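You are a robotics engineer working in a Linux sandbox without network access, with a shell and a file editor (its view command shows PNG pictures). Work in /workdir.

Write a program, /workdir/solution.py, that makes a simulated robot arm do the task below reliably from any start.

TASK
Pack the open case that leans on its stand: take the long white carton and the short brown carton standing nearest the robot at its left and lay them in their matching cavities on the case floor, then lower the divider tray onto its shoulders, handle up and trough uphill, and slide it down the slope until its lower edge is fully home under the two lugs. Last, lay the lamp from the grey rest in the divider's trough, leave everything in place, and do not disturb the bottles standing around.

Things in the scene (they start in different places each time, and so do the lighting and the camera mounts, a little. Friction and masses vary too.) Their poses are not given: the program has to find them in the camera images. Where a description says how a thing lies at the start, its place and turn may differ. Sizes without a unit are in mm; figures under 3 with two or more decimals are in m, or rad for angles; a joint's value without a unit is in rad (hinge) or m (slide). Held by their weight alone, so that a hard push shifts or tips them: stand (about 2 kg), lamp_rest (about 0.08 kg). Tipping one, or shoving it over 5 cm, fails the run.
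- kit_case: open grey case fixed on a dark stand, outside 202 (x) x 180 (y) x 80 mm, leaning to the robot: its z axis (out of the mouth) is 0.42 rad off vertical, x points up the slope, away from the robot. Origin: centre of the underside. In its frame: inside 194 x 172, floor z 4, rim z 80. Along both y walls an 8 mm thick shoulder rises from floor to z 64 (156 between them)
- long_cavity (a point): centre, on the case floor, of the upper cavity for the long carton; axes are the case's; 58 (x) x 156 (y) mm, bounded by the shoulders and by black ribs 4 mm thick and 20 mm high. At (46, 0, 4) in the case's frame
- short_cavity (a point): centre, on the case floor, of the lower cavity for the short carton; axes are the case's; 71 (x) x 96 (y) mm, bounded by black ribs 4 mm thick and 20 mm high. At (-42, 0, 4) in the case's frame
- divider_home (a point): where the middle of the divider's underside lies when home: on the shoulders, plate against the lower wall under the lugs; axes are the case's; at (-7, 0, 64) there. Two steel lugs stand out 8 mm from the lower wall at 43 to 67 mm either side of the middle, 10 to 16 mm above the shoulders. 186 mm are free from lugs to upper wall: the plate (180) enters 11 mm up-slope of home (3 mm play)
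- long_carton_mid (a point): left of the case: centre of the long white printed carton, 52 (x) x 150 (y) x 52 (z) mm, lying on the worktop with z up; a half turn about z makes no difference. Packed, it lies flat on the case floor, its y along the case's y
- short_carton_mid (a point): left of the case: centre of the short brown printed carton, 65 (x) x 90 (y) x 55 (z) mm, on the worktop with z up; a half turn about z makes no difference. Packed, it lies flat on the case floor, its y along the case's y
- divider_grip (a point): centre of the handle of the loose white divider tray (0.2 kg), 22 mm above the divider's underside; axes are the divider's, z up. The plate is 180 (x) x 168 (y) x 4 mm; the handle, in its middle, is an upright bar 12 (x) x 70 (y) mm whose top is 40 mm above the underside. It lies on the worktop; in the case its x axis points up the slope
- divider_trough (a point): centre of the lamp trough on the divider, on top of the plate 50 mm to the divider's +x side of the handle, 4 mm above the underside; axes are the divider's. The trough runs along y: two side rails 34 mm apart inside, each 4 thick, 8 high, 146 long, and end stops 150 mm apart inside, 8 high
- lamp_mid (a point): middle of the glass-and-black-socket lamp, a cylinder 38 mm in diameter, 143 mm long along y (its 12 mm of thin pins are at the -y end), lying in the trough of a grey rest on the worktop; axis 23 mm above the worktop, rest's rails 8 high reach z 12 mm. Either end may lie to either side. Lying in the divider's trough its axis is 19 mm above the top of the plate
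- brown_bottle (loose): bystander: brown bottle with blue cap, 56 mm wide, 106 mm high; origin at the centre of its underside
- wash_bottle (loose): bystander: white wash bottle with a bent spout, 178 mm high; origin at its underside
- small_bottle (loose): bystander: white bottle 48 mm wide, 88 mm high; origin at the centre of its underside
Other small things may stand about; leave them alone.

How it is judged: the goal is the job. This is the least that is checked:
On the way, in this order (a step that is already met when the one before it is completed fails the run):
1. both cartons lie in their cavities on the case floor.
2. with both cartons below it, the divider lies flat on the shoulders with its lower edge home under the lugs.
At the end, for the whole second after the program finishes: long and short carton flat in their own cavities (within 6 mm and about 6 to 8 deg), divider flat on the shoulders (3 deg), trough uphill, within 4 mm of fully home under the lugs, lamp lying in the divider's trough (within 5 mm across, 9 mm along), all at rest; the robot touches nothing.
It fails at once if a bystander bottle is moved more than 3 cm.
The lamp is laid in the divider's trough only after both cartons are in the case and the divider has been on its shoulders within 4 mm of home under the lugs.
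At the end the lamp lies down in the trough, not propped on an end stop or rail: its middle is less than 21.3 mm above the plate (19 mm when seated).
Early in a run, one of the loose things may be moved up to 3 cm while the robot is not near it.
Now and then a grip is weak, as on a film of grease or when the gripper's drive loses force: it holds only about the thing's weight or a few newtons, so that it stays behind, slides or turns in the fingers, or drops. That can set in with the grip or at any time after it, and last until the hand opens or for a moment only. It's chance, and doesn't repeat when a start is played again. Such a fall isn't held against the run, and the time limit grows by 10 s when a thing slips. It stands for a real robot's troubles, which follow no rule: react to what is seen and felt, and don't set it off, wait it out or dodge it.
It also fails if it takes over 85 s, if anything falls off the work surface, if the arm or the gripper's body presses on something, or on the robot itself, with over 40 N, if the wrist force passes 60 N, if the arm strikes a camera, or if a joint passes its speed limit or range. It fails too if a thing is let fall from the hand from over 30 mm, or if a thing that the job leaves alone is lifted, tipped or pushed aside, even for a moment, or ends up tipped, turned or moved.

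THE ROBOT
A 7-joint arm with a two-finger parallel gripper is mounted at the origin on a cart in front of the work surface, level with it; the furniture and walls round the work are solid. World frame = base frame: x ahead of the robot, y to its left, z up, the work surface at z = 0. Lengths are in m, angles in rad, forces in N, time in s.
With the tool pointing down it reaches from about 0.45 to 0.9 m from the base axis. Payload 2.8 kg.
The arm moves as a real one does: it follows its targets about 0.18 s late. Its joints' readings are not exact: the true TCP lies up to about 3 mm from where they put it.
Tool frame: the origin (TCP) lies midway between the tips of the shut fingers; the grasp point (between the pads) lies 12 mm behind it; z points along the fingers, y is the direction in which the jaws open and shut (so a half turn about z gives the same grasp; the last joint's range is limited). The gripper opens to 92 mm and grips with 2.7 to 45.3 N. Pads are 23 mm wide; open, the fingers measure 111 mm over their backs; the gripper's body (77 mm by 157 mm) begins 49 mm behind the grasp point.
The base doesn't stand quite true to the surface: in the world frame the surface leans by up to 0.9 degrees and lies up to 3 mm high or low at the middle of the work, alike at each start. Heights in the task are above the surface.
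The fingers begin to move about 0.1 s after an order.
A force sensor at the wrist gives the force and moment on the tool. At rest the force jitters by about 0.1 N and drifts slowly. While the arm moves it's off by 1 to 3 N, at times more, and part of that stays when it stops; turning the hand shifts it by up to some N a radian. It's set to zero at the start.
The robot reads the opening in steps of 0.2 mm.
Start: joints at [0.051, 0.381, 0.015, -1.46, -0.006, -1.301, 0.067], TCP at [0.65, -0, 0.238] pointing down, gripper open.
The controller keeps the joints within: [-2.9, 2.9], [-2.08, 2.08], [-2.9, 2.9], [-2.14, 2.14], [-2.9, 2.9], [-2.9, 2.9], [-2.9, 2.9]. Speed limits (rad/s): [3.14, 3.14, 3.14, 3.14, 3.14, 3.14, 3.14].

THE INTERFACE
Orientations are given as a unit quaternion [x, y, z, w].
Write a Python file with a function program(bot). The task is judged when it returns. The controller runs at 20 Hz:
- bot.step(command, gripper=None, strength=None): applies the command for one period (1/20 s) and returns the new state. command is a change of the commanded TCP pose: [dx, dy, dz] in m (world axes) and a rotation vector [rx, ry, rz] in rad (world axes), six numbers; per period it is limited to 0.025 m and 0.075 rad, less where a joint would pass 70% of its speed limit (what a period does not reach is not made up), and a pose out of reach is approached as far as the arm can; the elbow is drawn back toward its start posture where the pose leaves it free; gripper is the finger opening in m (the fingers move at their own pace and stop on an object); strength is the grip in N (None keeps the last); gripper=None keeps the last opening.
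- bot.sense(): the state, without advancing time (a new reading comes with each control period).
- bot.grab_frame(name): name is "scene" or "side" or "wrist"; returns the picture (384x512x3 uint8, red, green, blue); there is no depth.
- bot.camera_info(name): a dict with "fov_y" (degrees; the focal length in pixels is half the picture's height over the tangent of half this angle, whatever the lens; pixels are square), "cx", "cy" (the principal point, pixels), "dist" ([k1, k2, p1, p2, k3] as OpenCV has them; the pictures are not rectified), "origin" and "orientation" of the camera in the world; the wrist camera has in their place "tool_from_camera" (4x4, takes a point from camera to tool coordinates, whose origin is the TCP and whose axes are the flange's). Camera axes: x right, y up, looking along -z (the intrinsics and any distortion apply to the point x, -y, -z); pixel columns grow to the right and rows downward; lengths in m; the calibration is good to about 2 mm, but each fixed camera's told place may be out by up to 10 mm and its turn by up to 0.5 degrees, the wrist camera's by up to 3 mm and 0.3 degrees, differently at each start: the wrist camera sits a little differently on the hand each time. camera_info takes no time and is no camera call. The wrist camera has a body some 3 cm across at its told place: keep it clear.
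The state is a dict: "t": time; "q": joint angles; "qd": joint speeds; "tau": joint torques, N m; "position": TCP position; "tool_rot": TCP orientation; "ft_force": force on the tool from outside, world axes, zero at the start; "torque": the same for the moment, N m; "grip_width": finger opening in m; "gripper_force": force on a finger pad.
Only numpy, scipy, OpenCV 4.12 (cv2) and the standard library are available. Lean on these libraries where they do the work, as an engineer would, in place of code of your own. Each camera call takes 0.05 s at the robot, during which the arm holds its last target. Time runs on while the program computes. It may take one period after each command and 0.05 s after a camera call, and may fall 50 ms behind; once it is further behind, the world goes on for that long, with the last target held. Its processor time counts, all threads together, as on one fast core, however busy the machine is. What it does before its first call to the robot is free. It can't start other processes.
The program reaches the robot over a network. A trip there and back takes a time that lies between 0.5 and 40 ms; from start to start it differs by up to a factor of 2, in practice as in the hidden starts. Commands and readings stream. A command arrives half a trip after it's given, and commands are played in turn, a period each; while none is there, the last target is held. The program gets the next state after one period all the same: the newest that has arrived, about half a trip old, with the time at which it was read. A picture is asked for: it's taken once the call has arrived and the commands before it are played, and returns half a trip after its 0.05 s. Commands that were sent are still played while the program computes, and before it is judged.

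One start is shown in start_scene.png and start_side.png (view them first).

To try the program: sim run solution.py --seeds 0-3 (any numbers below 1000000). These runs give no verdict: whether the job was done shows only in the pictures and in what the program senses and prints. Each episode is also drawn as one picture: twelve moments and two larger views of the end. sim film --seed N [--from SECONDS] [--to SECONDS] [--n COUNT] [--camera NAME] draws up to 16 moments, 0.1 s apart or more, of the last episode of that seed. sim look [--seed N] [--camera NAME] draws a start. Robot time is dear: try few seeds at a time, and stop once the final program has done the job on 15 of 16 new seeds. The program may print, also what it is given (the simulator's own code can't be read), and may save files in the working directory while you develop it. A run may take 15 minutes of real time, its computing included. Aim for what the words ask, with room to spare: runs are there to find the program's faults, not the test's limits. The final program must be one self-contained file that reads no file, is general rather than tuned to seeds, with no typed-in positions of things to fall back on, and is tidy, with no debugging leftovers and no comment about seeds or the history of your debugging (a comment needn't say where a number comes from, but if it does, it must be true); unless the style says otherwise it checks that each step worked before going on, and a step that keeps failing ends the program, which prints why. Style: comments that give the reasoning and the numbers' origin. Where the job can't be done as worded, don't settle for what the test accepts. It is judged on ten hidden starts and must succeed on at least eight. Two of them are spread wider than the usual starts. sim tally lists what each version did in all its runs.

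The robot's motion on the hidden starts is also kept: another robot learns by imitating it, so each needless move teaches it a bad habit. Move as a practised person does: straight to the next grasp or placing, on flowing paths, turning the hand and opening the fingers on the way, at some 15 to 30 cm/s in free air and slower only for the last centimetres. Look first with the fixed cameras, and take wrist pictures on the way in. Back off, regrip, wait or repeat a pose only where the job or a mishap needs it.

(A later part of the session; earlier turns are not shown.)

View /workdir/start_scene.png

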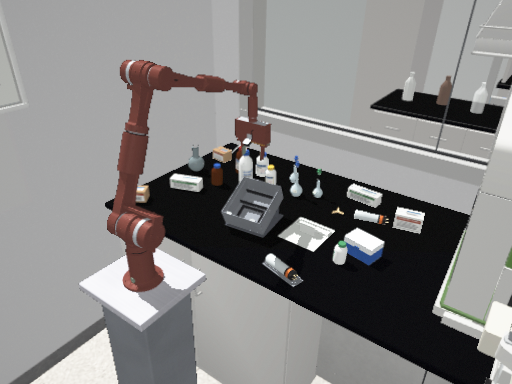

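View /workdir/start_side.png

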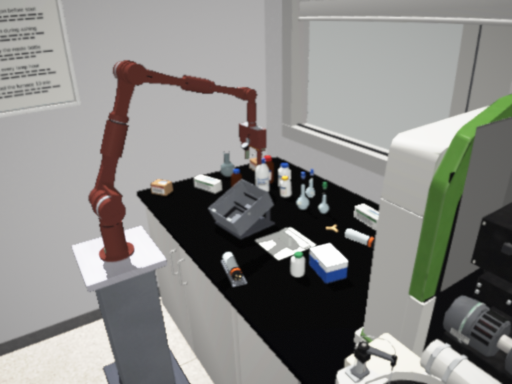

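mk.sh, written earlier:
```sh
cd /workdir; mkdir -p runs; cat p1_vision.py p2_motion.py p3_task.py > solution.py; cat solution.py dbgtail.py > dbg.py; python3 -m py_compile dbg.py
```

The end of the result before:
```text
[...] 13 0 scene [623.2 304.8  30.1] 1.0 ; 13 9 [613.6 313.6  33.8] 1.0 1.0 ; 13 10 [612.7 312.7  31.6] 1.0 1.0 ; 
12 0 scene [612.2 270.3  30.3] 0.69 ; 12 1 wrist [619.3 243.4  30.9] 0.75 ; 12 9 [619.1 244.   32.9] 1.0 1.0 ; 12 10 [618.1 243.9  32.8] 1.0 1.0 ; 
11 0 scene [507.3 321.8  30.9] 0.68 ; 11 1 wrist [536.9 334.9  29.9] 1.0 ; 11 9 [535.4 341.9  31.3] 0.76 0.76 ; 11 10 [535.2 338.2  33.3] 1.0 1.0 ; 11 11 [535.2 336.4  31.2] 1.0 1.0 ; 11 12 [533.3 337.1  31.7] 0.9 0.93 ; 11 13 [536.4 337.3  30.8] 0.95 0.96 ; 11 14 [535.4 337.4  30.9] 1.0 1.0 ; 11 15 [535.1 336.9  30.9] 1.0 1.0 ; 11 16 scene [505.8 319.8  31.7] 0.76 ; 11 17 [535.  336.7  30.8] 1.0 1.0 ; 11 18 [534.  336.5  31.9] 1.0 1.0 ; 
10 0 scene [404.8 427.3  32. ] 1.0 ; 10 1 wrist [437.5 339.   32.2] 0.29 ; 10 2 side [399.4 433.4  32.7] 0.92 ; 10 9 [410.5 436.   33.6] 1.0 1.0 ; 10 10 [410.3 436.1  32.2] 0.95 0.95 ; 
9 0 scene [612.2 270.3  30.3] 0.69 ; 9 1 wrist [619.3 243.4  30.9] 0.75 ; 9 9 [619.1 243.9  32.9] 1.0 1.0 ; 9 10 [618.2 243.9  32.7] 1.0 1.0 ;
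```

```bash
cd /workdir && python3 - <<'E'
def sub(f,a,b,n=1):
    s=open(f).read();assert s.count(a)>=1,(f,a);open(f,'w').write(s.replace(a,b))
v='p1_vision.py';t='p3_task.py'
sub(v,'''    def __init__(self, boxes, tint_on_white=GREY):
        self.tint_on_white = tint_on_white
        self.behind = "black"  # the worktop; "white" stands for the case and what is in it
''','''    def __init__(self, boxes, tints=(GREY,)):
        self.tints = tints  # the mixes of red, green and blue in which it may stand out
''')
sub(v,'''    @property
    def tint(self):
        """The mix of red, green and blue in which it stands out. Against black that is plain
        brightness, as the camera then exposes for so long that colours wash out."""
        return self.tint_on_white if self.behind == "white" else GREY

''','')
sub(v,'tint_on_white','tints')
sub(v,'# brown stands out from white and grey alike','# brown stands out from white and grey alike, unless glare washes it out')
sub(v,'150, 52), GREY)','150, 52), (GREY,))')
sub(v,'90, 55), WARM)','90, 55), (WARM, GREY))')
sub(v,'''def fit(view, shape, T, spread, others=(), reaches=(4, 3, 2), axes=np.eye(3), prior=None):
    """Robust Gauss-Newton fit of the outline to the picture's edges. spread says how far
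    the pose may be from the prior (shifts, then turns, along the given axes)."""
    prior = T if prior is None else prior
    basis = np.kron(np.eye(2), axes)
    stiffness = basis @ np.diag(1 / np.square(spread)) @ basis.T
    for reach in reaches:''','''def fit(view, shape, guess, spread, others=(), reaches=(4, 3, 2), axes=np.eye(3)):
    """The pose at which the outline lies best on the picture's edges. spread says how far
    it may be from the guess (shifts, then turns, along the given axes)."""
    basis = np.kron(np.eye(2), axes)
    stiffness = basis @ np.diag(1 / np.square(spread)) @ basis.T
    matches = []
    for tint in shape.tints:
        matches.append(pull_to_edges(view, shape, tint, guess, stiffness, others, reaches))
        if matches[-1].agree > 0.95:
            break
    return best_of(matches)


def pull_to_edges(view, shape, tint, guess, stiffness, others, reaches):
    """Robust Gauss-Newton steps; each round looks for edges within so many pixels."""
    T = guess
    for reach in reaches:''')
sub(v,'view.nearest_edges(shape.tint,','view.nearest_edges(tint,')
sub(v,'difference(prior, T)','difference(guess, T)')
sub(v,'slopes = view.slopes(shape.tint, blur)','slopes = [view.slopes(tint, blur) for tint in shape.tints]')
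sub(v,'''        score = sample(slopes, uv).reshape(len(shifts), -1) @ normal[pick].ravel() / len(pick)
''','''        across = normal[pick].ravel() / len(pick)
        score = np.max([sample(slope, uv).reshape(len(shifts), -1) @ across for slope in slopes], axis=0)
''')
sub(t,'''        grounds = [("black", thing.rest)]
        if thing is self.lamp:
            grounds = [("rest", 0.023)] + [("black", 0.019)] * (thing.spot is not None)
''','''        grounds = [("black", thing.rest)]
        if thing is self.lamp:
            grounds = [("rest", 0.023)] + [("black", 0.019)] * (thing.spot is not None)
''')
sub(v,'''        self.lo, self.hi = np.array(boxes''','''        self.behind = "black"  # the worktop; or "white", the case and what is in it
        self.lo, self.hi = np.array(boxes''')
E
grep -n "prior" p*.py; sh mk.sh; python3 t4.py
```

```text
15 0 scene [552.2 413.4  30.7] 1.0 ; 15 9 [544.8 396.1  34.2] 1.0 0.5 ; 15 10 [544.7 394.4  32. ] 1.0 1.0 ; 15 11 [545.8 393.8  34.5] 1.0 1.0 ; 15 12 [545.3 395.   32.5] 1.0 1.0 ; 15 13 [547.1 395.3  30.6] 1.0 1.0 ; 15 14 [545.  393.9  32.6] 1.0 0.87 ; 15 15 [544.8 393.6  31.9] 1.0 1.0 ; 15 16 scene [551.9 413.3  30.7] 1.0 ; 15 17 [544.9 393.6  32. ] 1.0 1.0 ; 15 18 [544.8 394.3  32. ] 1.0 1.0 ; 15 19 [546.2 391.7  35.8] 1.0 1.0 ; 15 20 [545.1 395.1  32.6] 1.0 1.0 ; 15 21 [548.1 397.2  29.7] 1.0 1.0 ; 15 22 [545.1 393.8  32.6] 1.0 1.0 ; 
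14 0 scene [403.6 427.2  32.3] 1.0 ; 14 1 wrist [437.5 339.   32.2] 0.29 ; 14 2 side [399.4 433.4  32.7] 0.92 ; 14 9 [410.5 436.1  34.3] 1.0 1.0 ; 14 10 [410.2 435.9  32.3] 0.98 0.97 ; 
13 0 scene [622.4 306.   30.4] 1.0 ; 13 9 [613.6 313.8  35.8] 1.0 1.0 ; 13 10 [613.  313.4  34. ] 1.0 1.0 ; 
12 0 scene [612.2 270.3  30.3] 0.69 ; 12 1 wrist [619.3 243.4  30.9] 0.75 ; 12 9 [619.1 244.   32.9] 1.0 1.0 ; 12 10 [618.  244.1  34.8] 0.99 0.99 ; 
11 0 scene [506.5 319.7  31.6] 0.66 ; 11 1 wrist [537.3 333.8  31.1] 1.0 ; 11 9 [536.3 342.3  31.3] 0.78 0.79 ; 11 10 [534.9 339.   36.3] 1.0 1.0 ; 11 11 [535.2 336.7  32.5] 1.0 1.0 ; 11 12 [533.3 337.1  31.7] 0.9 0.93 ; 11 13 [536.4 337.3  30.8] 0.95 0.96 ; 11 14 [535.5 337.8  33.3] 0.99 0.99 ; 11 15 [535.1 337.1  32.1] 1.0 1.0 ; 11 16 scene [505.8 319.8  31.7] 0.76 ; 11 17 [535.  337.   31.9] 1.0 0.99 ; 11 18 [534.  336.5  31.9] 1.0 1.0 ; 
10 0 scene [403.6 427.2  32.3] 1.0 ; 10 1 wrist [437.5 339.   32.2] 0.29 ; 10 2 side [399.4 433.4  32.7] 0.92 ; 10 9 [410.5 436.2  34.3] 1.0 1.0 ; 10 10 [410.3 436.   32.4] 0.98 0.98 ; 
9 0 scene [612.2 270.3  30.3] 0.69 ; 9 1 wrist [619.3 243.4  30.9] 0.75 ; 9 9 [619.1 243.9  32.9] 1.0 1.0 ; 9 10 [618.  244.2  34.9] 0.96 0.96 ;
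```

```bash
cd /workdir && python3 an.py 11 10 18 && python3 - <<'E'
import pickle,cv2,numpy as np
o=[]
for k in (11,12):
    L=pickle.load(open(f'runs/{k}.pkl','rb'))
    o.append(np.hstack([cv2.resize(L['views'][0][2][110:302,60:316],None,fx=2,fy=2,interpolation=cv2.INTER_CUBIC),L['views'][1][2],L['views'][2][2]]))
cv2.imwrite('pics/b.png',np.vstack(o)[...,::-1])
E
```

View /workdir/pics/b.png

View /workdir/pics/a.png

```text
8 10.1  | case w [509.2  97.4  59.6] [-11.1 -23.4  -0.2] a0.68 s0.57 | long incase [42.1  2.6 30.2] [-0.  -0.1  0.2] a1.00 s0.78
9 11.6  | short w [536.3 342.3  31.3] [ 7.6  0.5 -0.1] a0.78 s1.00
10 11.9  | short w [534.9 339.   36.3] [ 7.4  0.6 -0. ] a1.00 s1.00
11 12.3  | short w [535.3 336.7  32.4] [ 6.9  0.6 -0.2] a1.00 s1.00
12 13.2  | short w [533.4 337.3  32.3] [ 7.3  0.7 -0.2] a0.89 s1.00
13 13.7  | short w [537.3 337.2  30.3] [ 7.5  0.6 -0.1] a0.77 s1.00
14 14.2  | short w [535.4 337.8  33.3] [ 7.   0.6 -0.2] a1.00 s1.00
15 14.8  | short w [535.1 337.2  32.1] [ 6.8  0.6 -0.2] a1.00 s1.00
17 15.5  | short w [535.  337.   31.9] [ 6.9  0.6 -0.2] a0.99 s1.00
18 15.8  | short w [534.  336.7  32.7] [ 6.8  0.6 -0.2] a0.90 s1.00
4.3417 press None [-93.5 286.   16.2]
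9.25 press [-8.1  1.  11.7] [45.5  1.5 30.5]
17.3083 press None [-29.3 239.6 -11.7]
21.4667 press [-7.3  1.   9.6] [-39.    0.7  32.6]
25.875 press None [ 133.2 -326.1 -105.9]
30.7833 press [-3.8 -1.5  4.2] [ 3.9 -0.3 63.1]
31.6833 press [ 3.7 -2.3  1.7] [-5.9  0.6 65.1]
35.6417 press None [ -47.8 -331.1  -20.7]
39.2 press [-7.1 -0.4 11.6] [42.6  1.3 88.3]
```

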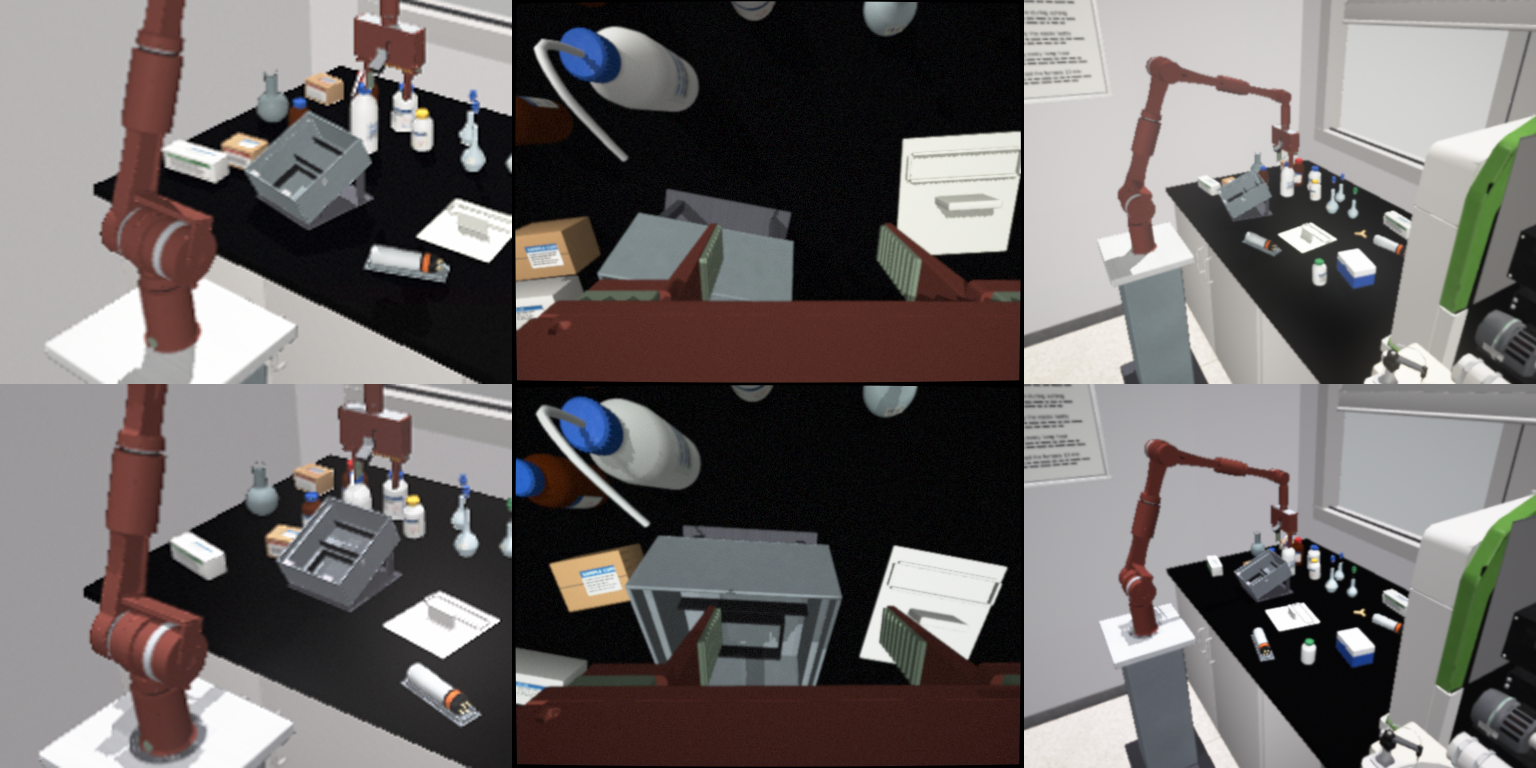

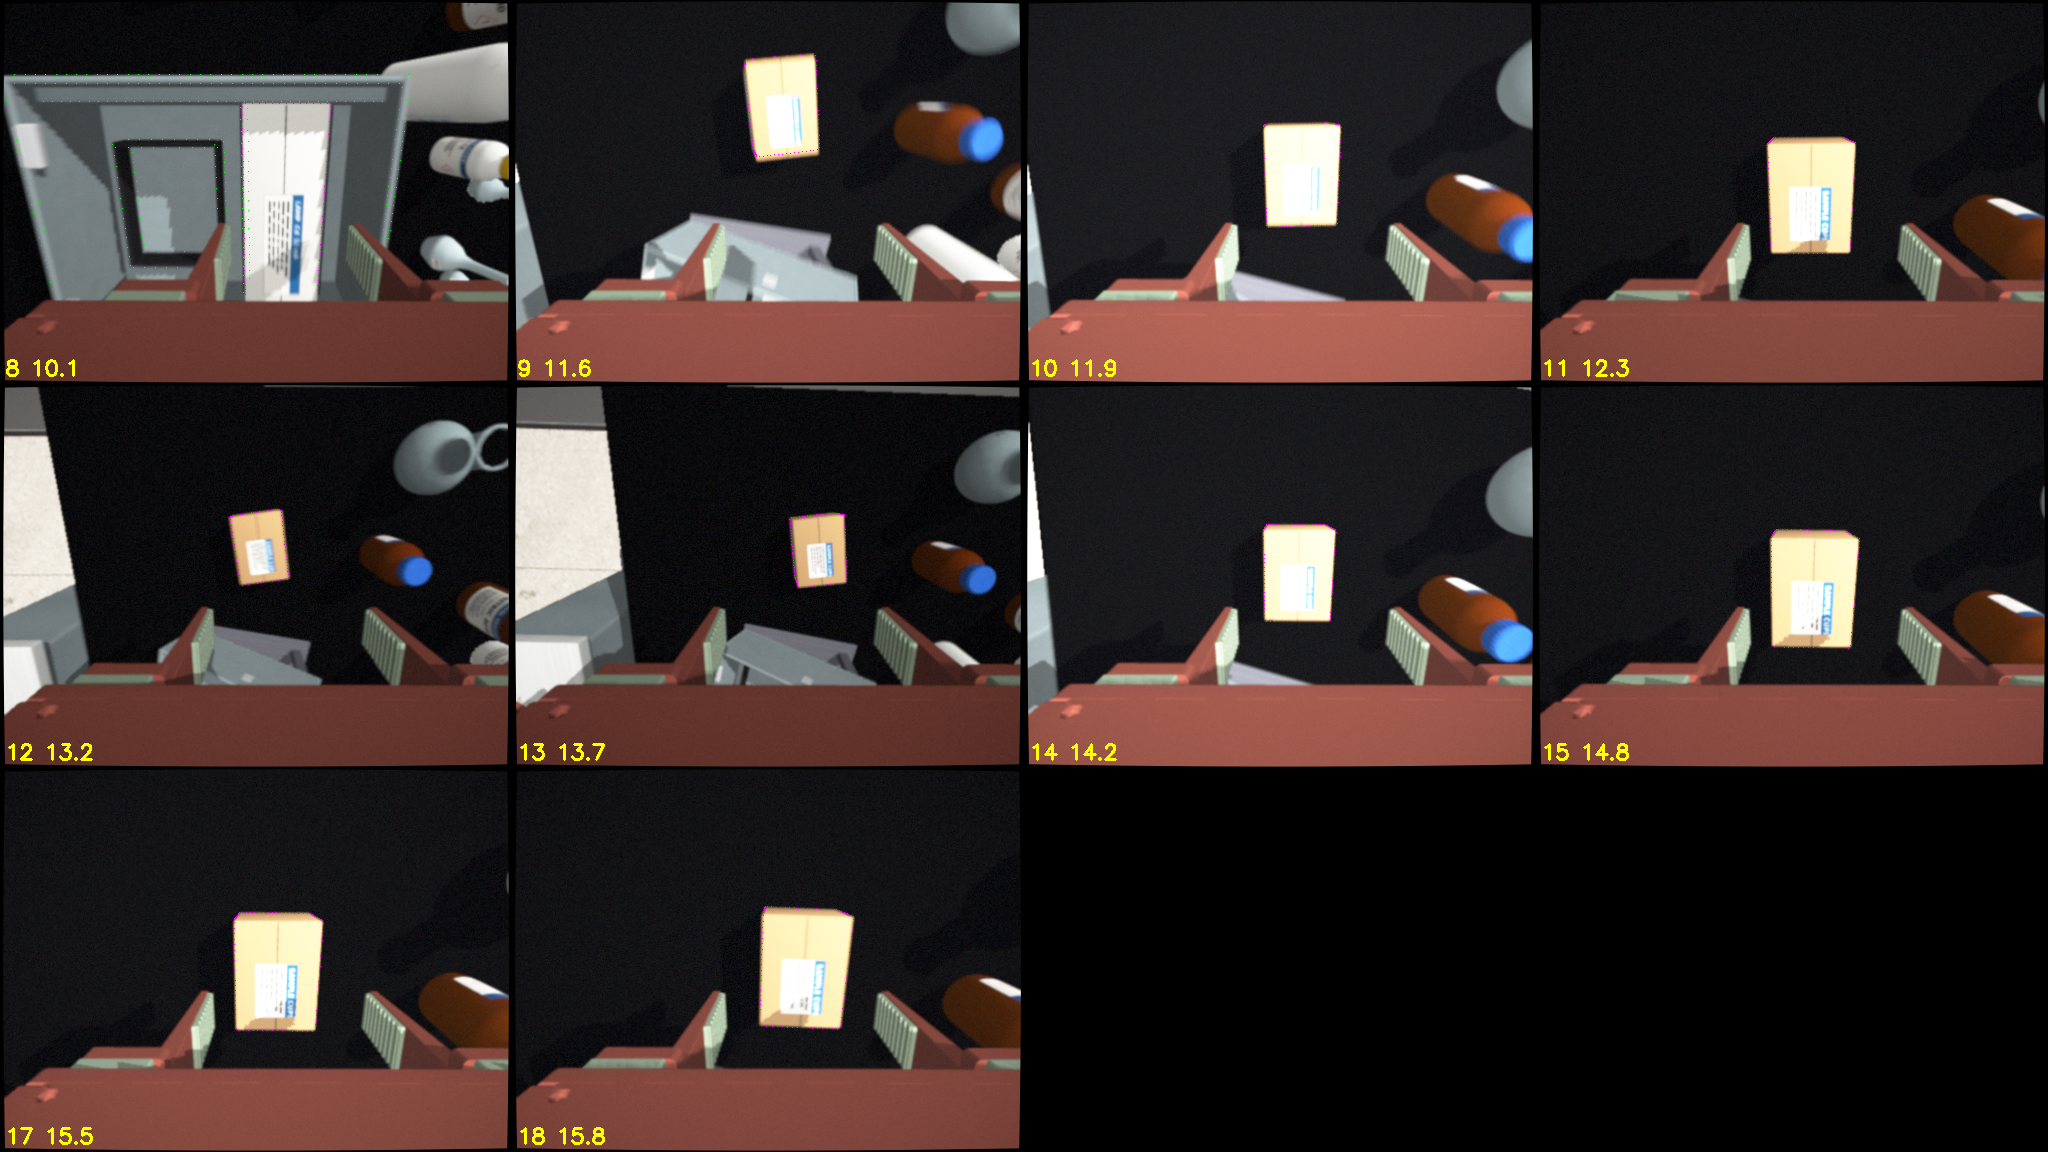

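```bash
cd /workdir && cat > droptail.py <<'E'
_st={'n':0}
def _hook(arm):
    J=_J[0]
    if _st['n']:
        _st['n']-=1
        if _st['n']==0 and arm.held: arm.opening=0.0
        return
    if arm.held and DROPS.get(arm.held.name):
        c=apply(inv(J.case)@arm.pose@arm.held.in_hand,np.zeros(3));z=arm.pose[2,3];d=np.hypot(*(arm.pose[:2,3]-J.case[:2,3]))
        if eval(DROPS[arm.held.name]):
            print('DROP',arm.held.name,'%.1f'%arm.state['t'],c*1e3);DROPS[arm.held.name]=None;arm.opening=arm.held.width+.006;_st['n']=5
E
mkd(){ (cat dbg.py droptail.py; echo "DROPS=$2") > $1; }
mkd dA.py "{'long carton':'abs(c[1])<.01 and c[2]<.105','short carton':'z>.13','divider':'abs(c[1])<.01 and c[2]<.092','lamp':'abs(c[1])<.01 and c[2]<.12'}"
mkd dB.py "{'long carton':'z>.12','short carton':'abs(c[1])<.01 and c[2]<.105','divider':'z>.15','lamp':'z>.13'}"
sim run dA.py --seeds 20; sim run dB.py --seeds 21
```

```text
seed 20: ran (58.32 s)
  peaks (forces smoothed over 0.04 s; joint_speed as a share of its limit): {'wrist_N': 20.88, 'joint_speed': 0.68}
  printed:
    DROP long carton 7.5 [ 46.4  -0.8 104.4]
    8.0 s: the long carton slipped out of the fingers
    23.1 s: the fingers met something on the way down to the long carton
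    38.2 s: the fingers met something on the way down to the long carton
    56.7 s: the jaws closed to 1 mm, not on the long carton
    gave up on the long carton after 4 tries
    run 16
seed 20 drawn, picture: /workdir/pics/film_37_20.png
1 run
seed 21: ran (60.39 s)
  peaks (forces smoothed over 0.04 s; joint_speed as a share of its limit): {'wrist_N': 1.56, 'joint_speed': 0.6}
  printed:
    DROP long carton 5.3 [-220.9  162.6  167.9]
    5.8 s: the long carton slipped out of the fingers
    23.8 s: the jaws closed to 1 mm, not on the long carton
    41.5 s: the jaws closed to 1 mm, not on the long carton
    58.8 s: the jaws closed to 1 mm, not on the long carton
    gave up on the long carton after 4 tries
    run 17
seed 21 drawn, picture: /workdir/pics/film_38_21.png
1 run
```

View /workdir/pics/film_37_20.png

```bash
cd /workdir && python3 an.py 16 6 40; cp pics/a.png pics/b.png; python3 an.py 17 4 42
```

View /workdir/pics/b.png

View /workdir/pics/a.png

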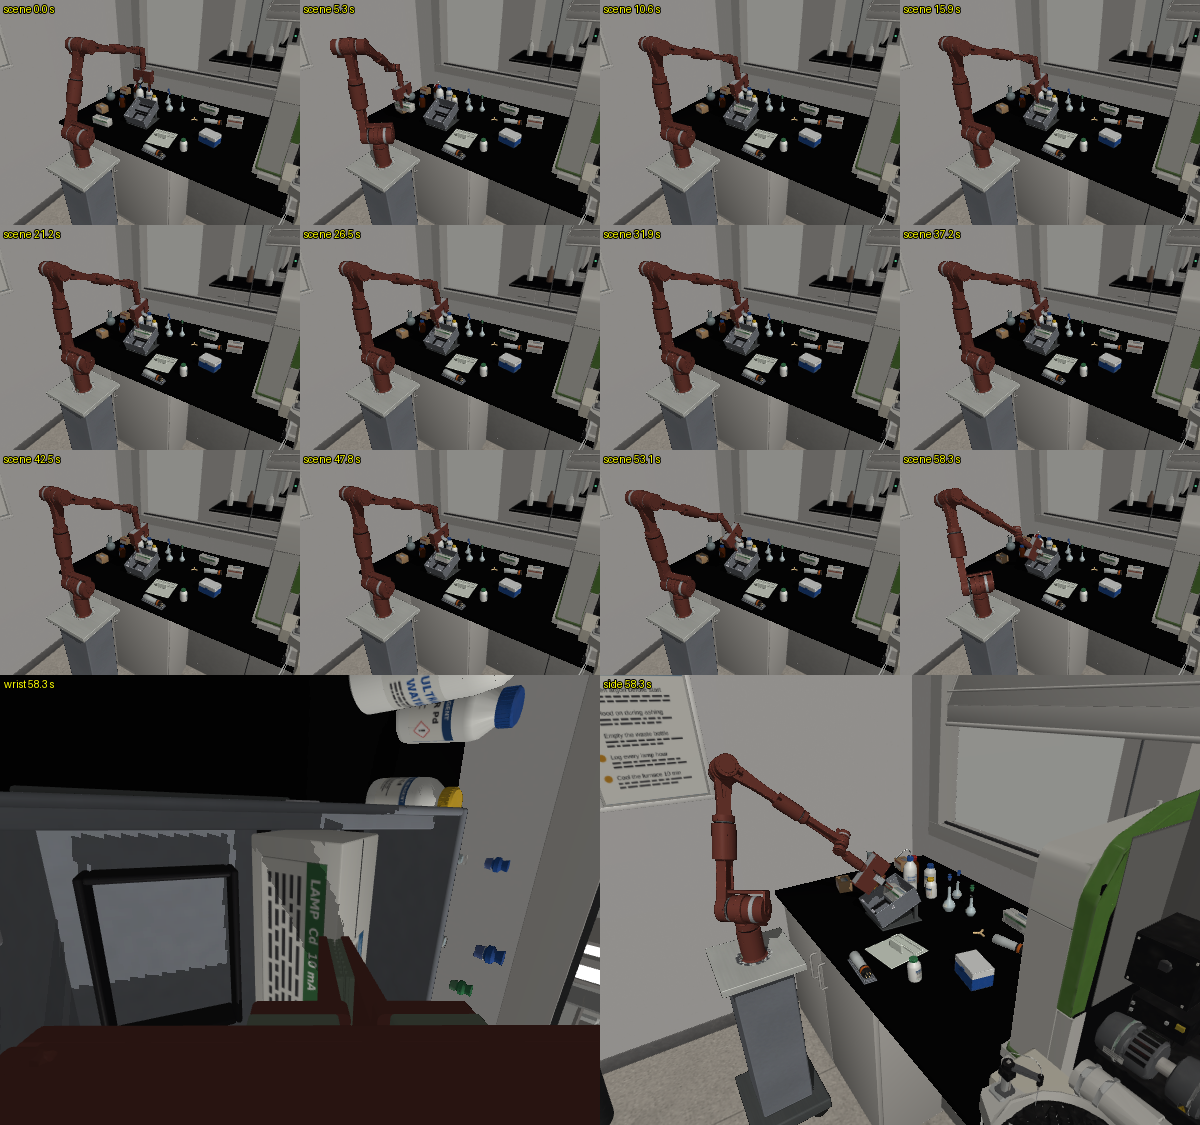

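```text
6 6.2  | case w [579.2 -31.6  59. ] [  0.2 -23.4  -0. ] a0.87 s0.40
7 6.9  | long hand [16.1 -0.1  5.6] [-0.2  8.5 -0.1] a0.80 s0.56 | case w [577.8 -30.3  59.3] [  0.2 -23.4  -0.1] a0.81 s0.56
8 9.5  | case w [578.3 -31.4  59.9] [  0.3 -23.4  -0.1] a0.77 s0.91 | long incase [58.3 19.2 34.2] [-0.4  0.4 -7.4] a0.83 s0.75
9 22.3  | long incase [57.5 19.8 48.2] [-0.3  0.4 -0.1] a0.57 s0.98
10 24.6  | case w [586.9 -29.6  59.7] [ -2.3 -23.5  -0.2] a0.81 s0.93 | long incase [59.5 25.4 13. ] [-0.3 -1.3  0.2] a0.73 s0.90
11 37.6  | long incase [56.4 22.5 34.3] [-0.1 -2.1 -1.2] a0.52 s0.94
12 39.7  | case w [593.6 -30.   59.6] [ -4.  -23.5  -0.2] a0.82 s0.91 | long incase [37.9 10.9 64.7] [  1.2 -21.9  -4. ] a0.72 s0.87
4.125 press None [-198.4  252.5   59.8]
23.0833 press [-11.4   1.2  14.9] [59.1 24.9 79.5]
38.1833 press [-9.5  1.  13.1] [59.  25.8 77.9]
56.0917 press None [37.9 10.6 68.3]
5 5.3  | long hand [0.9 0.5 1.3] [-0.   0.6 -0.1] a1.00 s0.37
6 7.5  | case w [676.1 132.3  57.1] [ -9.6 -23.3  -0.3] a0.46 s0.94 | long incase [-86.5 -10.4  89.1] [ -0.4  31.5 -12.1] a0.60 s0.88
7 21.5  | long incase [-84.   -7.3  91.6] [-0.5 31.7 -7. ] a0.52 s0.83
8 25.2  | case w [676.2 132.3  57.2] [ -9.7 -23.3  -0.4] a0.45 s0.95 | long incase [-28.7 -12.  112.1] [ -4.1 -13.5  11. ] a0.64 s0.92
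9 39.4  | long incase [-28.3 -13.3 112.6] [ 0.5 -3.3  6.8] a0.55 s0.89
4.3167 press None [-266.7  167.6   91.7]
23.1667 press None [-85.2  -9.3  93.1]
40.95 press None [-29.4 -12.1 116.1]
58.225 press None [-81.2 -10.4  96.4]
```

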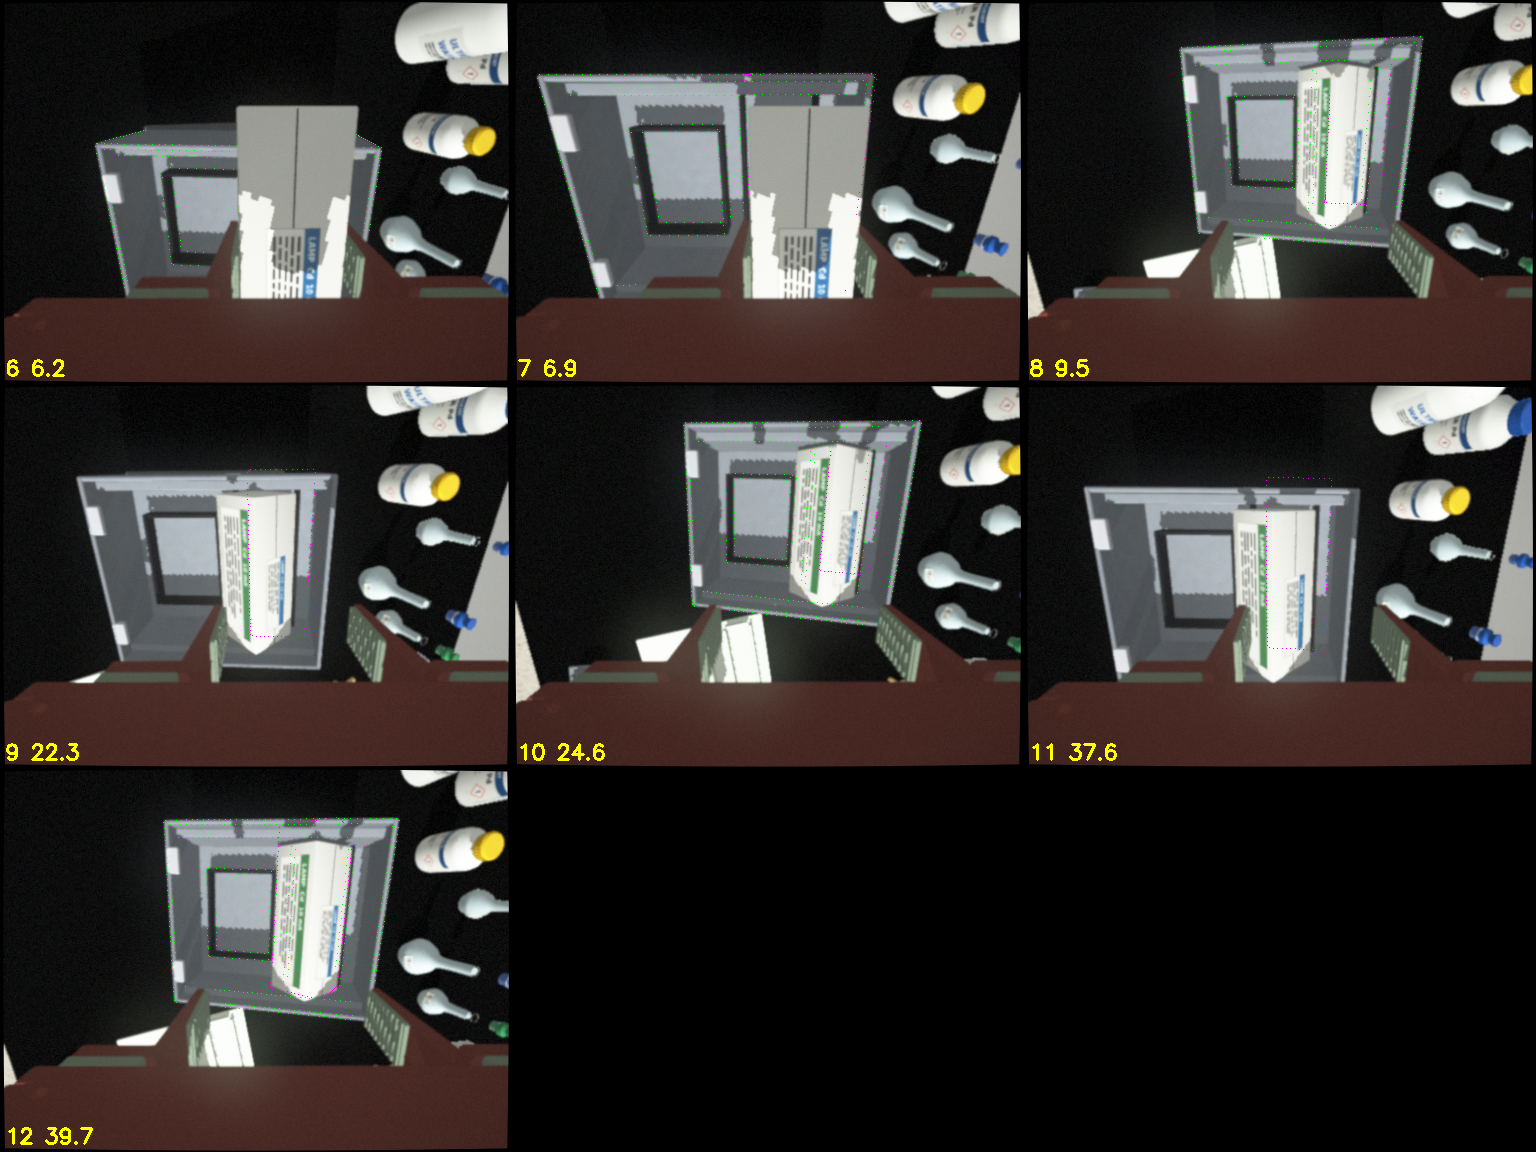

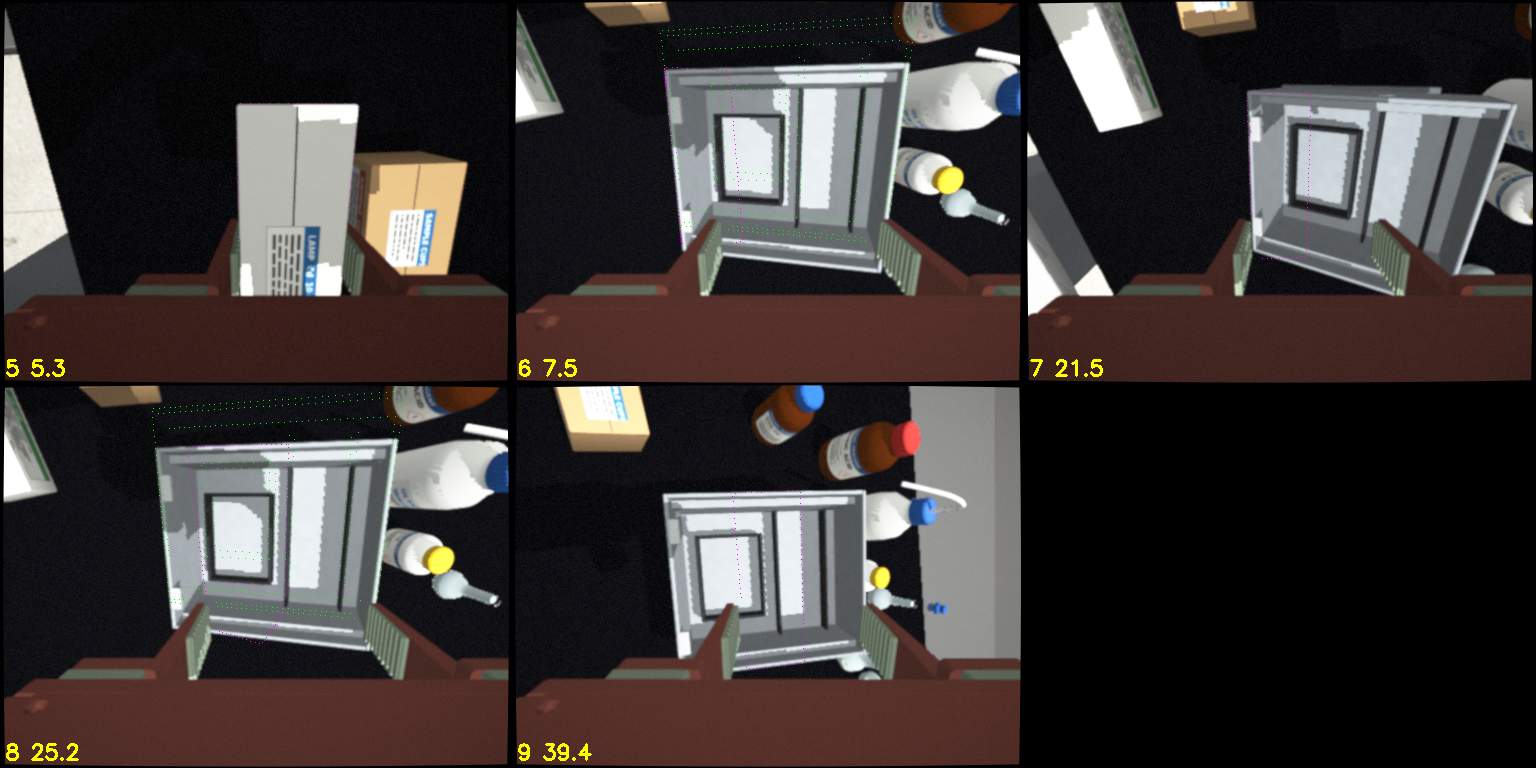

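```bash
cd /workdir && python3 - <<'E'
def sub(f,a,b,n=1):
    s=open(f).read();assert s.count(a)>=1,(f,a);open(f,'w').write(s.replace(a,b))
v='p1_vision.py';t='p3_task.py'
sub(v,'''    def nearest_edges(self, tint, uv, normal, reach):
        """Offset (pixels along the normal) to the likeliest rising edge, and a weight for it."""''','''    def nearest_edges(self, tint, uv, normal, reach, either_way):
        """Offset (pixels along the normal) to the likeliest rising edge, and a weight for it."""''')
sub(v,'''        rise = grey[:, 2:] - grey[:, :-2]
''','''        rise = grey[:, 2:] - grey[:, :-2]
        if either_way:
            rise = np.maximum(rise, -0.6 * rise)  # a falling edge is the less likely one
''')
sub(v,'view.nearest_edges(tint, uv, normal, reach)','view.nearest_edges(tint, uv, normal, reach, shape.either_way)')
sub(v,'''    def add_edge(self, a, b, face1''','''    @property
    def either_way(self):
        """In the hand's shadow, a white thing can be darker than the lit case behind it."""
        return self.behind == "white"

    def add_edge(self, a, b, face1''')
sub(v,'''    REST = grid((-25, 25), (-85, 85), (-23, -11)) * MM  # the corners of its rest
''','''    REST = grid((-25, 25), (-85, 85), (-23, -11)) * MM  # the corners of its rest
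    either_way = False  # its socket is black in any light
''')
E
sh mk.sh
cat > t5.py <<'E'
exec(open('solution.py').read())
import pickle,sys,types,os
np.set_printoptions(precision=1,suppress=True,linewidth=220)
def mk(v):
    t,cam,rgb,tool,w,info=v;info=dict(info);info['dist']=np.zeros(5)
    return View(rgb,info,tool,w)
TH=make_things();N=dict(zip(('long','short','div','lamp'),TH))
J=Job.__new__(Job);J.long,J.short,J.divider,J.lamp=TH
rng=np.random.default_rng(0)
_f=fit;log=[]
def fit(*a,**k):
    m=_f(*a,**k);log.append(round(float(m.agree),2));return m
for k in range(3,len(os.listdir('runs'))):
    L=pickle.load(open(f'runs/{k}.pkl','rb'));first={}
    for i,v in enumerate(L['views']):
        for n in ('long','short','div'):
            fs=[f for f in L['fits'] if f[0]==i and f[1]==n]
            if not fs or v[3] is None or abs(v[4]-N[n].width)>.002: continue
            h=inv(v[3])@max(fs,key=lambda f:f[3])[2]
            if n not in first or v[3][2,3]<.12 and abs(v[3][1,3])>.2: first[n]=h;continue
            th=N[n];th.shape.behind='white';s='%d %d %s'%(k,i,n);view=mk(v)
            for d in ([0,0,0,0,0,0],[.006,0,0,0,0,0],[0,0,.008,0,0,0],[0,0,0,0,.15,0],[0,0,-.004,0,-.2,0]):
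                th.in_hand=nudged(first[n],np.array(d,float));log.clear();r=J.measure_in_hand(view,th)
                e=difference(th.in_hand,first[n]);s+=' | %s %5.1f %5.1f %5.1f a%.2f/%.2f'%('N' if r is None else ' ',e[0]*1e3,e[2]*1e3,np.degrees(e[4]),log[0],max(log))
            print(s)
E
python3 t5.py
```

```text
3 7 long |    -0.1   0.2  -0.1 a1.00/1.00 |     6.2   0.2  -0.1 a0.88/0.88 |     1.0   3.4   2.7 a0.65/1.00 |     1.0   2.8   2.4 a0.57/1.00 |     1.0   3.1   2.6 a0.41/1.00
3 13 short |    -0.4   0.1  -0.0 a0.94/0.94 |    -0.5   1.0  -0.1 a0.26/1.00 |    -0.5   1.0  -0.1 a0.58/1.00 |    -0.5   1.3  -0.4 a0.27/1.00 |    -0.5   1.2  -0.1 a0.32/1.00
3 19 div |    -0.1   0.1  -0.0 a0.98/0.98 |     6.7   0.1  -0.0 a0.93/0.93 |    -0.1   0.2  -0.0 a0.42/0.98 |    -0.1   0.3   0.1 a0.57/0.98 |    -0.1   0.4   0.3 a0.56/0.98
4 7 long |    -0.0   0.1  -0.0 a1.00/1.00 |     5.2   0.2   0.0 a0.95/0.95 |    11.5   6.2   6.5 a0.65/0.86 |     9.9   2.9   3.0 a0.49/0.91 |    11.5   6.1   6.5 a0.54/0.91
4 8 long | N   0.0   0.0   0.0 a0.23/0.80 |     9.8  -8.4   5.3 a0.49/0.82 |    10.6  -5.6   6.2 a0.05/0.91 |     8.4 -10.7   2.2 a0.36/0.95 |     9.3  -9.5   4.3 a0.12/0.85
4 9 long | N   0.0   0.0   0.0 a0.05/0.65 | N   6.0   0.0   0.0 a0.15/0.69 | N   0.0   8.0   0.0 a0.00/0.73 | N   0.0   0.0   8.6 a0.16/0.65 | N   0.0  -4.0 -11.5 a0.05/0.72
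4 10 long |     8.4   2.4  27.2 a0.00/0.87 |     8.4   2.6  27.3 a0.07/0.87 |     8.4   2.5  27.2 a0.00/0.87 |     8.2   1.8  26.4 a0.11/0.89 |     8.1   1.4  25.9 a0.00/0.87
5 7 long |    -0.0   0.1  -0.0 a1.00/1.00 |     6.4   0.1  -0.0 a0.95/0.95 |     0.1   8.0   0.0 a0.63/0.75 |     0.7   2.1   1.9 a0.64/0.98 |     0.7   2.5   2.1 a0.67/0.98
5 13 short |    -0.3   0.1   0.0 a0.96/0.96 |    -0.4   1.2  -0.0 a0.22/0.98 |    -0.4   1.2   0.0 a0.76/0.98 |    -0.4   1.7  -0.4 a0.24/0.98 |    -0.4   1.5  -0.0 a0.29/0.98
5 19 div |    -0.1   0.2  -0.0 a0.99/0.99 |     4.7   0.3  -0.0 a0.95/0.95 |    -0.1   0.3   0.0 a0.42/0.99 |    -0.1   0.4   0.2 a0.57/0.99 |    -0.1   0.3   0.0 a0.53/0.99
6 7 long |    -0.2   0.3  -0.1 a1.00/1.00 |     6.4   0.2  -0.1 a0.93/0.93 |     0.2   7.9   0.0 a0.68/0.76 |     0.6   3.9   2.5 a0.33/0.98 |    -0.8  -4.0 -11.4 a0.74/0.86
6 13 short |    -0.4   0.1   0.0 a0.90/0.90 |    -0.6   2.0  -0.0 a0.39/1.00 |    -0.6   1.9  -0.0 a0.70/1.00 |    -0.6   2.5   0.2 a0.37/1.00 |    -0.6   2.1  -0.0 a0.32/1.00
6 19 div |    -0.3   0.1  -0.0 a0.96/0.96 |     5.9   0.2  -0.1 a0.90/0.90 |    -0.2   0.2   0.0 a0.38/0.96 |    -0.2   0.3   0.2 a0.49/0.96 |    -0.2   0.2   0.0 a0.56/0.96
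7 7 long |     0.0   0.2  -0.0 a1.00/1.00 |     7.0   0.1  -0.1 a0.93/0.93 |     0.9   3.0   2.3 a0.65/1.00 |     0.9   2.7   2.1 a0.52/1.00 |     0.9   3.0   2.3 a0.68/1.00
7 13 short |    -0.4   0.1   0.0 a1.00/1.00 |    -0.3   0.9  -1.2 a0.43/1.00 |    -0.3   1.4  -1.1 a0.61/1.00 |    -0.4   1.0  -0.5 a0.59/1.00 |    -0.3   1.1  -1.2 a0.25/1.00
7 19 div |    -0.1   0.2   0.0 a1.00/1.00 |     5.4   0.2  -0.0 a0.96/0.96 |    -0.1   0.2   0.0 a0.41/1.00 |    -0.1   0.3   0.1 a0.52/1.00 |    -0.1   0.2   0.1 a0.59/1.00
8 7 long |    -0.0   0.1  -0.0 a1.00/1.00 |     5.1   0.2   0.0 a0.76/0.83 |    16.0   6.0   8.2 a0.65/0.81 |    13.2   2.1   2.5 a0.48/0.87 | N   0.0  -4.0 -11.5 a0.29/0.79
8 17 short |    -0.4   0.2   0.0 a0.98/0.98 |    -0.6   1.2   0.3 a0.24/1.00 |    -0.5   1.1   0.3 a0.70/1.00 |    -0.5   1.6  -0.1 a0.57/1.00 |    -0.6   1.1   0.3 a0.29/1.00
8 23 div |    -0.1   0.2  -0.0 a0.98/0.98 |     6.0   0.2  -0.0 a0.91/0.91 |    -0.1   0.3  -0.0 a0.43/0.98 |    -0.1   0.4   0.2 a0.57/0.98 |    -0.1   0.2  -0.3 a0.57/0.98
9 7 long |    -0.1   0.2  -0.1 a1.00/1.00 |     5.5   0.2  -0.0 a0.93/0.93 |    10.3  -1.4   5.4 a0.67/0.90 |     0.8  -1.6   3.7 a0.48/1.00 |    10.3  -1.4   5.3 a0.38/0.90
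9 13 short |    -0.6   0.0  -0.0 a0.90/0.90 |    -0.7   1.3  -0.5 a0.19/1.00 |    -0.7   1.5  -0.5 a0.56/1.00 |    -0.5   1.1  -1.2 a0.18/0.98 |    -0.7   1.7  -0.4 a0.32/1.00
9 19 div |    -0.1   0.2  -0.0 a1.00/1.00 |     4.5   0.2  -0.0 a0.90/0.90 |    -0.1   0.2  -0.1 a0.42/1.00 |    -0.1   0.3   0.1 a0.59/1.00 |    -0.1   0.2  -0.1 a0.55/0.99
10 7 long |    -0.2  -0.0   0.0 a0.82/0.82 |    13.2  -0.4   0.2 a0.68/0.84 |    13.4   0.0   0.6 a0.50/0.84 |    13.8   1.2   1.5 a0.28/0.90 |    13.8   1.5   1.8 a0.39/0.89
10 13 short |    -0.2   0.0  -0.0 a1.00/1.00 |    -0.2   0.0  -0.2 a0.22/1.00 |    -0.2   0.2  -0.1 a0.70/1.00 |    -0.2   0.5  -0.5 a0.55/1.00 |    -0.2   0.3  -0.2 a0.21/1.00
10 19 div |    -0.3   0.2   0.0 a0.99/0.99 |     6.3  -0.6   0.1 a0.93/0.93 |    -0.3   0.2   0.0 a0.41/0.99 |    -0.3   0.3   0.2 a0.57/0.99 |    -0.3   0.4   0.3 a0.56/0.99
11 7 long |    -0.0   0.1  -0.0 a1.00/1.00 |     6.1   0.0  -0.0 a0.61/1.00 |     0.9   2.8   2.7 a0.65/1.00 |     0.9   2.2   2.4 a0.56/1.00 | N   0.0  -4.0 -11.5 a0.34/0.83
11 21 short |    -0.4   0.1  -0.0 a0.98/0.98 |    -0.5   1.1  -0.1 a0.22/1.00 |    -0.4   1.0  -0.2 a0.75/1.00 |    -0.5   1.6  -0.5 a0.24/1.00 |    -0.5   1.5  -0.1 a0.25/1.00
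11 27 div |    -0.2   0.1  -0.0 a1.00/1.00 |    -0.2   0.1  -0.0 a0.62/1.00 |    -0.2   0.1  -0.0 a0.42/1.00 |    -0.2   0.2   0.1 a0.60/1.00 |    -0.2   0.1  -0.0 a0.53/1.00
12 7 long |    -0.1   0.2  -0.1 a1.00/1.00 |     5.7   0.3  -0.1 a0.95/0.95 |     0.7  -2.9   2.6 a0.67/0.94 |     1.0   3.1   2.2 a0.48/1.00 |    10.5  -1.6   5.3 a0.57/0.83
12 13 short |    -0.6   0.1  -0.0 a0.90/0.90 |    -0.6   1.3  -0.5 a0.11/1.00 |    -0.6   1.5  -0.5 a0.60/1.00 |    -0.8   2.2   0.1 a0.18/1.00 |    -0.7   1.8  -0.5 a0.32/1.00
12 19 div |    -0.1   0.2  -0.0 a0.99/0.99 |     4.6   0.2  -0.1 a0.89/0.89 |    -0.1   0.4   0.2 a0.42/0.99 |    -0.1   0.1  -0.2 a0.61/0.99 |    -0.1   0.4   0.2 a0.56/0.99
13 7 long |    -0.1   0.2  -0.0 a1.00/1.00 |     5.6   0.2  -0.0 a0.95/0.95 |     0.8   2.8   2.3 a0.63/0.98 |     0.8   2.6   2.1 a0.59/0.98 |    16.3  -0.3   8.5 a0.44/0.87
13 13 short |    -0.3   0.1  -0.0 a0.92/0.92 |    -0.2   1.4  -1.2 a0.27/1.00 |    -0.2   1.4  -1.2 a0.67/1.00 |    -0.1   1.9  -1.8 a0.53/1.00 |    -0.2   1.2  -1.2 a0.29/1.00
13 19 div |    -0.1   0.0  -0.0 a0.99/0.99 |     5.1   0.0  -0.1 a0.93/0.93 |    -0.1   0.0  -0.1 a0.42/1.00 |    -0.1   0.1   0.1 a0.54/1.00 |    -0.1   0.1  -0.1 a0.58/0.99
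14 7 long |    -0.2  -0.0   0.0 a0.84/0.84 |     5.8  -0.1  -0.0 a0.69/0.84 |    13.5  -0.6   0.1 a0.48/0.84 |    15.1   2.0   3.3 a0.30/0.82 |    14.2   1.5   2.0 a0.36/0.89
14 13 short |    -0.2  -0.0  -0.0 a1.00/1.00 |    -0.3   0.1  -0.1 a0.20/1.00 |    -0.3   0.3  -0.1 a0.72/1.00 |    -0.2   0.4  -0.5 a0.55/1.00 |    -0.2   0.2  -0.1 a0.21/1.00
14 22 div |    -0.3   0.1  -0.0 a0.96/0.96 |     5.9  -0.6   0.0 a0.90/0.90 |    -0.3  -0.0  -0.1 a0.41/0.95 |     5.8  -1.0  -0.4 a0.57/0.88 |    -0.3   0.1  -0.1 a0.52/0.96
15 7 long |    -0.0   0.0  -0.0 a0.97/0.97 |     6.0   0.0  -0.0 a0.61/0.80 |     0.4   2.1   2.1 a0.57/0.92 |     0.4   1.5   1.7 a0.27/0.92 |     0.3   1.5   2.0 a0.30/0.95
15 25 short |    -0.2  -0.1  -0.0 a1.00/1.00 |    -0.5  -0.4   1.2 a0.24/1.00 |    -0.2  -0.6   0.0 a0.48/1.00 |    -0.3  -0.6   0.5 a0.27/1.00 |    -0.5  -0.3   1.1 a0.14/1.00
15 31 div |    -0.3   0.1  -0.0 a1.00/1.00 |     5.9   0.1  -0.0 a0.95/0.95 |    -0.3   0.3   0.3 a0.42/1.00 |    -0.3   0.2   0.1 a0.55/1.00 |    -0.3   0.3   0.3 a0.56/1.00
16 7 long |    -0.1  -0.1   0.0 a0.68/0.93 |    16.1   5.2   8.1 a0.44/0.93 |    16.0   4.6   8.1 a0.28/0.93 | N   0.0   0.0   8.6 a0.27/0.95 | N   0.0  -4.0 -11.5 a0.22/0.93
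```

```bash
cd /workdir && python3 - <<'E'
def sub(f,a,b,n=1):
    s=open(f).read();assert s.count(a)>=1,(f,a);open(f,'w').write(s.replace(a,b))
v='p1_vision.py';t='p3_task.py'
sub(v,'reach, either_way):','reach):')
sub(v,'''        if either_way:
            rise = np.maximum(rise, -0.6 * rise)  # a falling edge is the less likely one
''','')
sub(v,'reach, shape.either_way)','reach)')
sub(v,'''    @property
    def either_way(self):
        """In the hand's shadow, a white thing can be darker than the lit case behind it."""
        return self.behind == "white"

''','')
sub(v,'''    either_way = False  # its socket is black in any light
''','')
sub(v,'''    def slopes(self''','''    def fine_lines(self):
        """Thin dark marks such as print, whatever the light and shade on them."""
        return cv2.morphologyEx(np.log(self.tone(GREY) + 10), cv2.MORPH_BLACKHAT, np.ones((7, 7))) * self.free

    def slopes(self''')
sub(v,'''    lines = cv2.morphologyEx(np.log(view.tone(GREY) + 10), cv2.MORPH_BLACKHAT, np.ones((7, 7))) * view.free
''','''    lines = view.fine_lines()
''')
sub(v,'''def trough_side(''','''def top_print(view, shape, T):
    """The print on a carton's top, scaled so that the product of two is their correlation."""
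    half = shape.corners[-1] - 0.004
    top = np.insert(grid(span(half[0], 0.0005), span(half[1], MM)), 2, shape.corners[-1, 2], axis=1)
    marks = sample(view.fine_lines(), view.project(apply(T, top))[None])[0]
    return (marks - marks.mean()) / (marks.std() * np.sqrt(len(marks)) + 1e-9)


def trough_side(''')
E
sh mk.sh
cat > t6.py <<'E'
exec(open('t5.py').read().split('for k in range(3')[0])
for k in range(3,len(os.listdir('runs'))):
    L=pickle.load(open(f'runs/{k}.pkl','rb'));first={}
    for i,v in enumerate(L['views']):
        for n in ('long','short','div'):
            fs=[f for f in L['fits'] if f[0]==i and f[1]==n]
            if not fs or v[3] is None or abs(v[4]-N[n].width)>.002: continue
            h=inv(v[3])@max(fs,key=lambda f:f[3])[2]
            if n not in first or v[3][2,3]<.12 and abs(v[3][1,3])>.2: first[n]=h,mk(v);continue
            th=N[n];s='%d %d %s'%(k,i,n);view=mk(v);h,v0=first[n];p0=top_print(v0,th.shape,v0.tool@h)
            for d in ([0,0,0,0,0,0],[.002,0,0,0,0,0],[.006,0,0,0,0,0],[0,0,.002,0,0,0],[0,0,.008,0,0,0],[0,0,0,0,.05,0],[0,0,0,0,.15,0],[0,0,-.004,0,-.2,0]):
                s+=' %5.2f'%(p0@top_print(view,th.shape,view.tool@nudged(h,np.array(d,float))))
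            print(s)
E
python3 t6.py | sort -k3,3 -s
```

```text
3 7 long  0.99  0.80  0.71  0.84  0.32  0.89  0.68  0.55
3 13 short  0.99  0.82  0.71  0.87  0.43  0.88  0.75  0.60
Traceback (most recent call last):
  File "/workdir/t6.py", line 10, in <module>
    th=N[n];s='%d %d %s'%(k,i,n);view=mk(v);h,v0=first[n];p0=top_print(v0,th.shape,v0.tool@h)
                                                             ~~~~~~~~~^^^^^^^^^^^^^^^^^^^^^^^
  File "<string>", line 589, in top_print
  File "<string>", line 240, in sample
cv2.error: OpenCV(4.12.0) /io/opencv/modules/imgproc/src/imgwarp.cpp:1713: error: (-215:Assertion failed) dst.cols < SHRT_MAX && dst.rows < SHRT_MAX && src.cols < SHRT_MAX && src.rows < SHRT_MAX in function 'remap'
```

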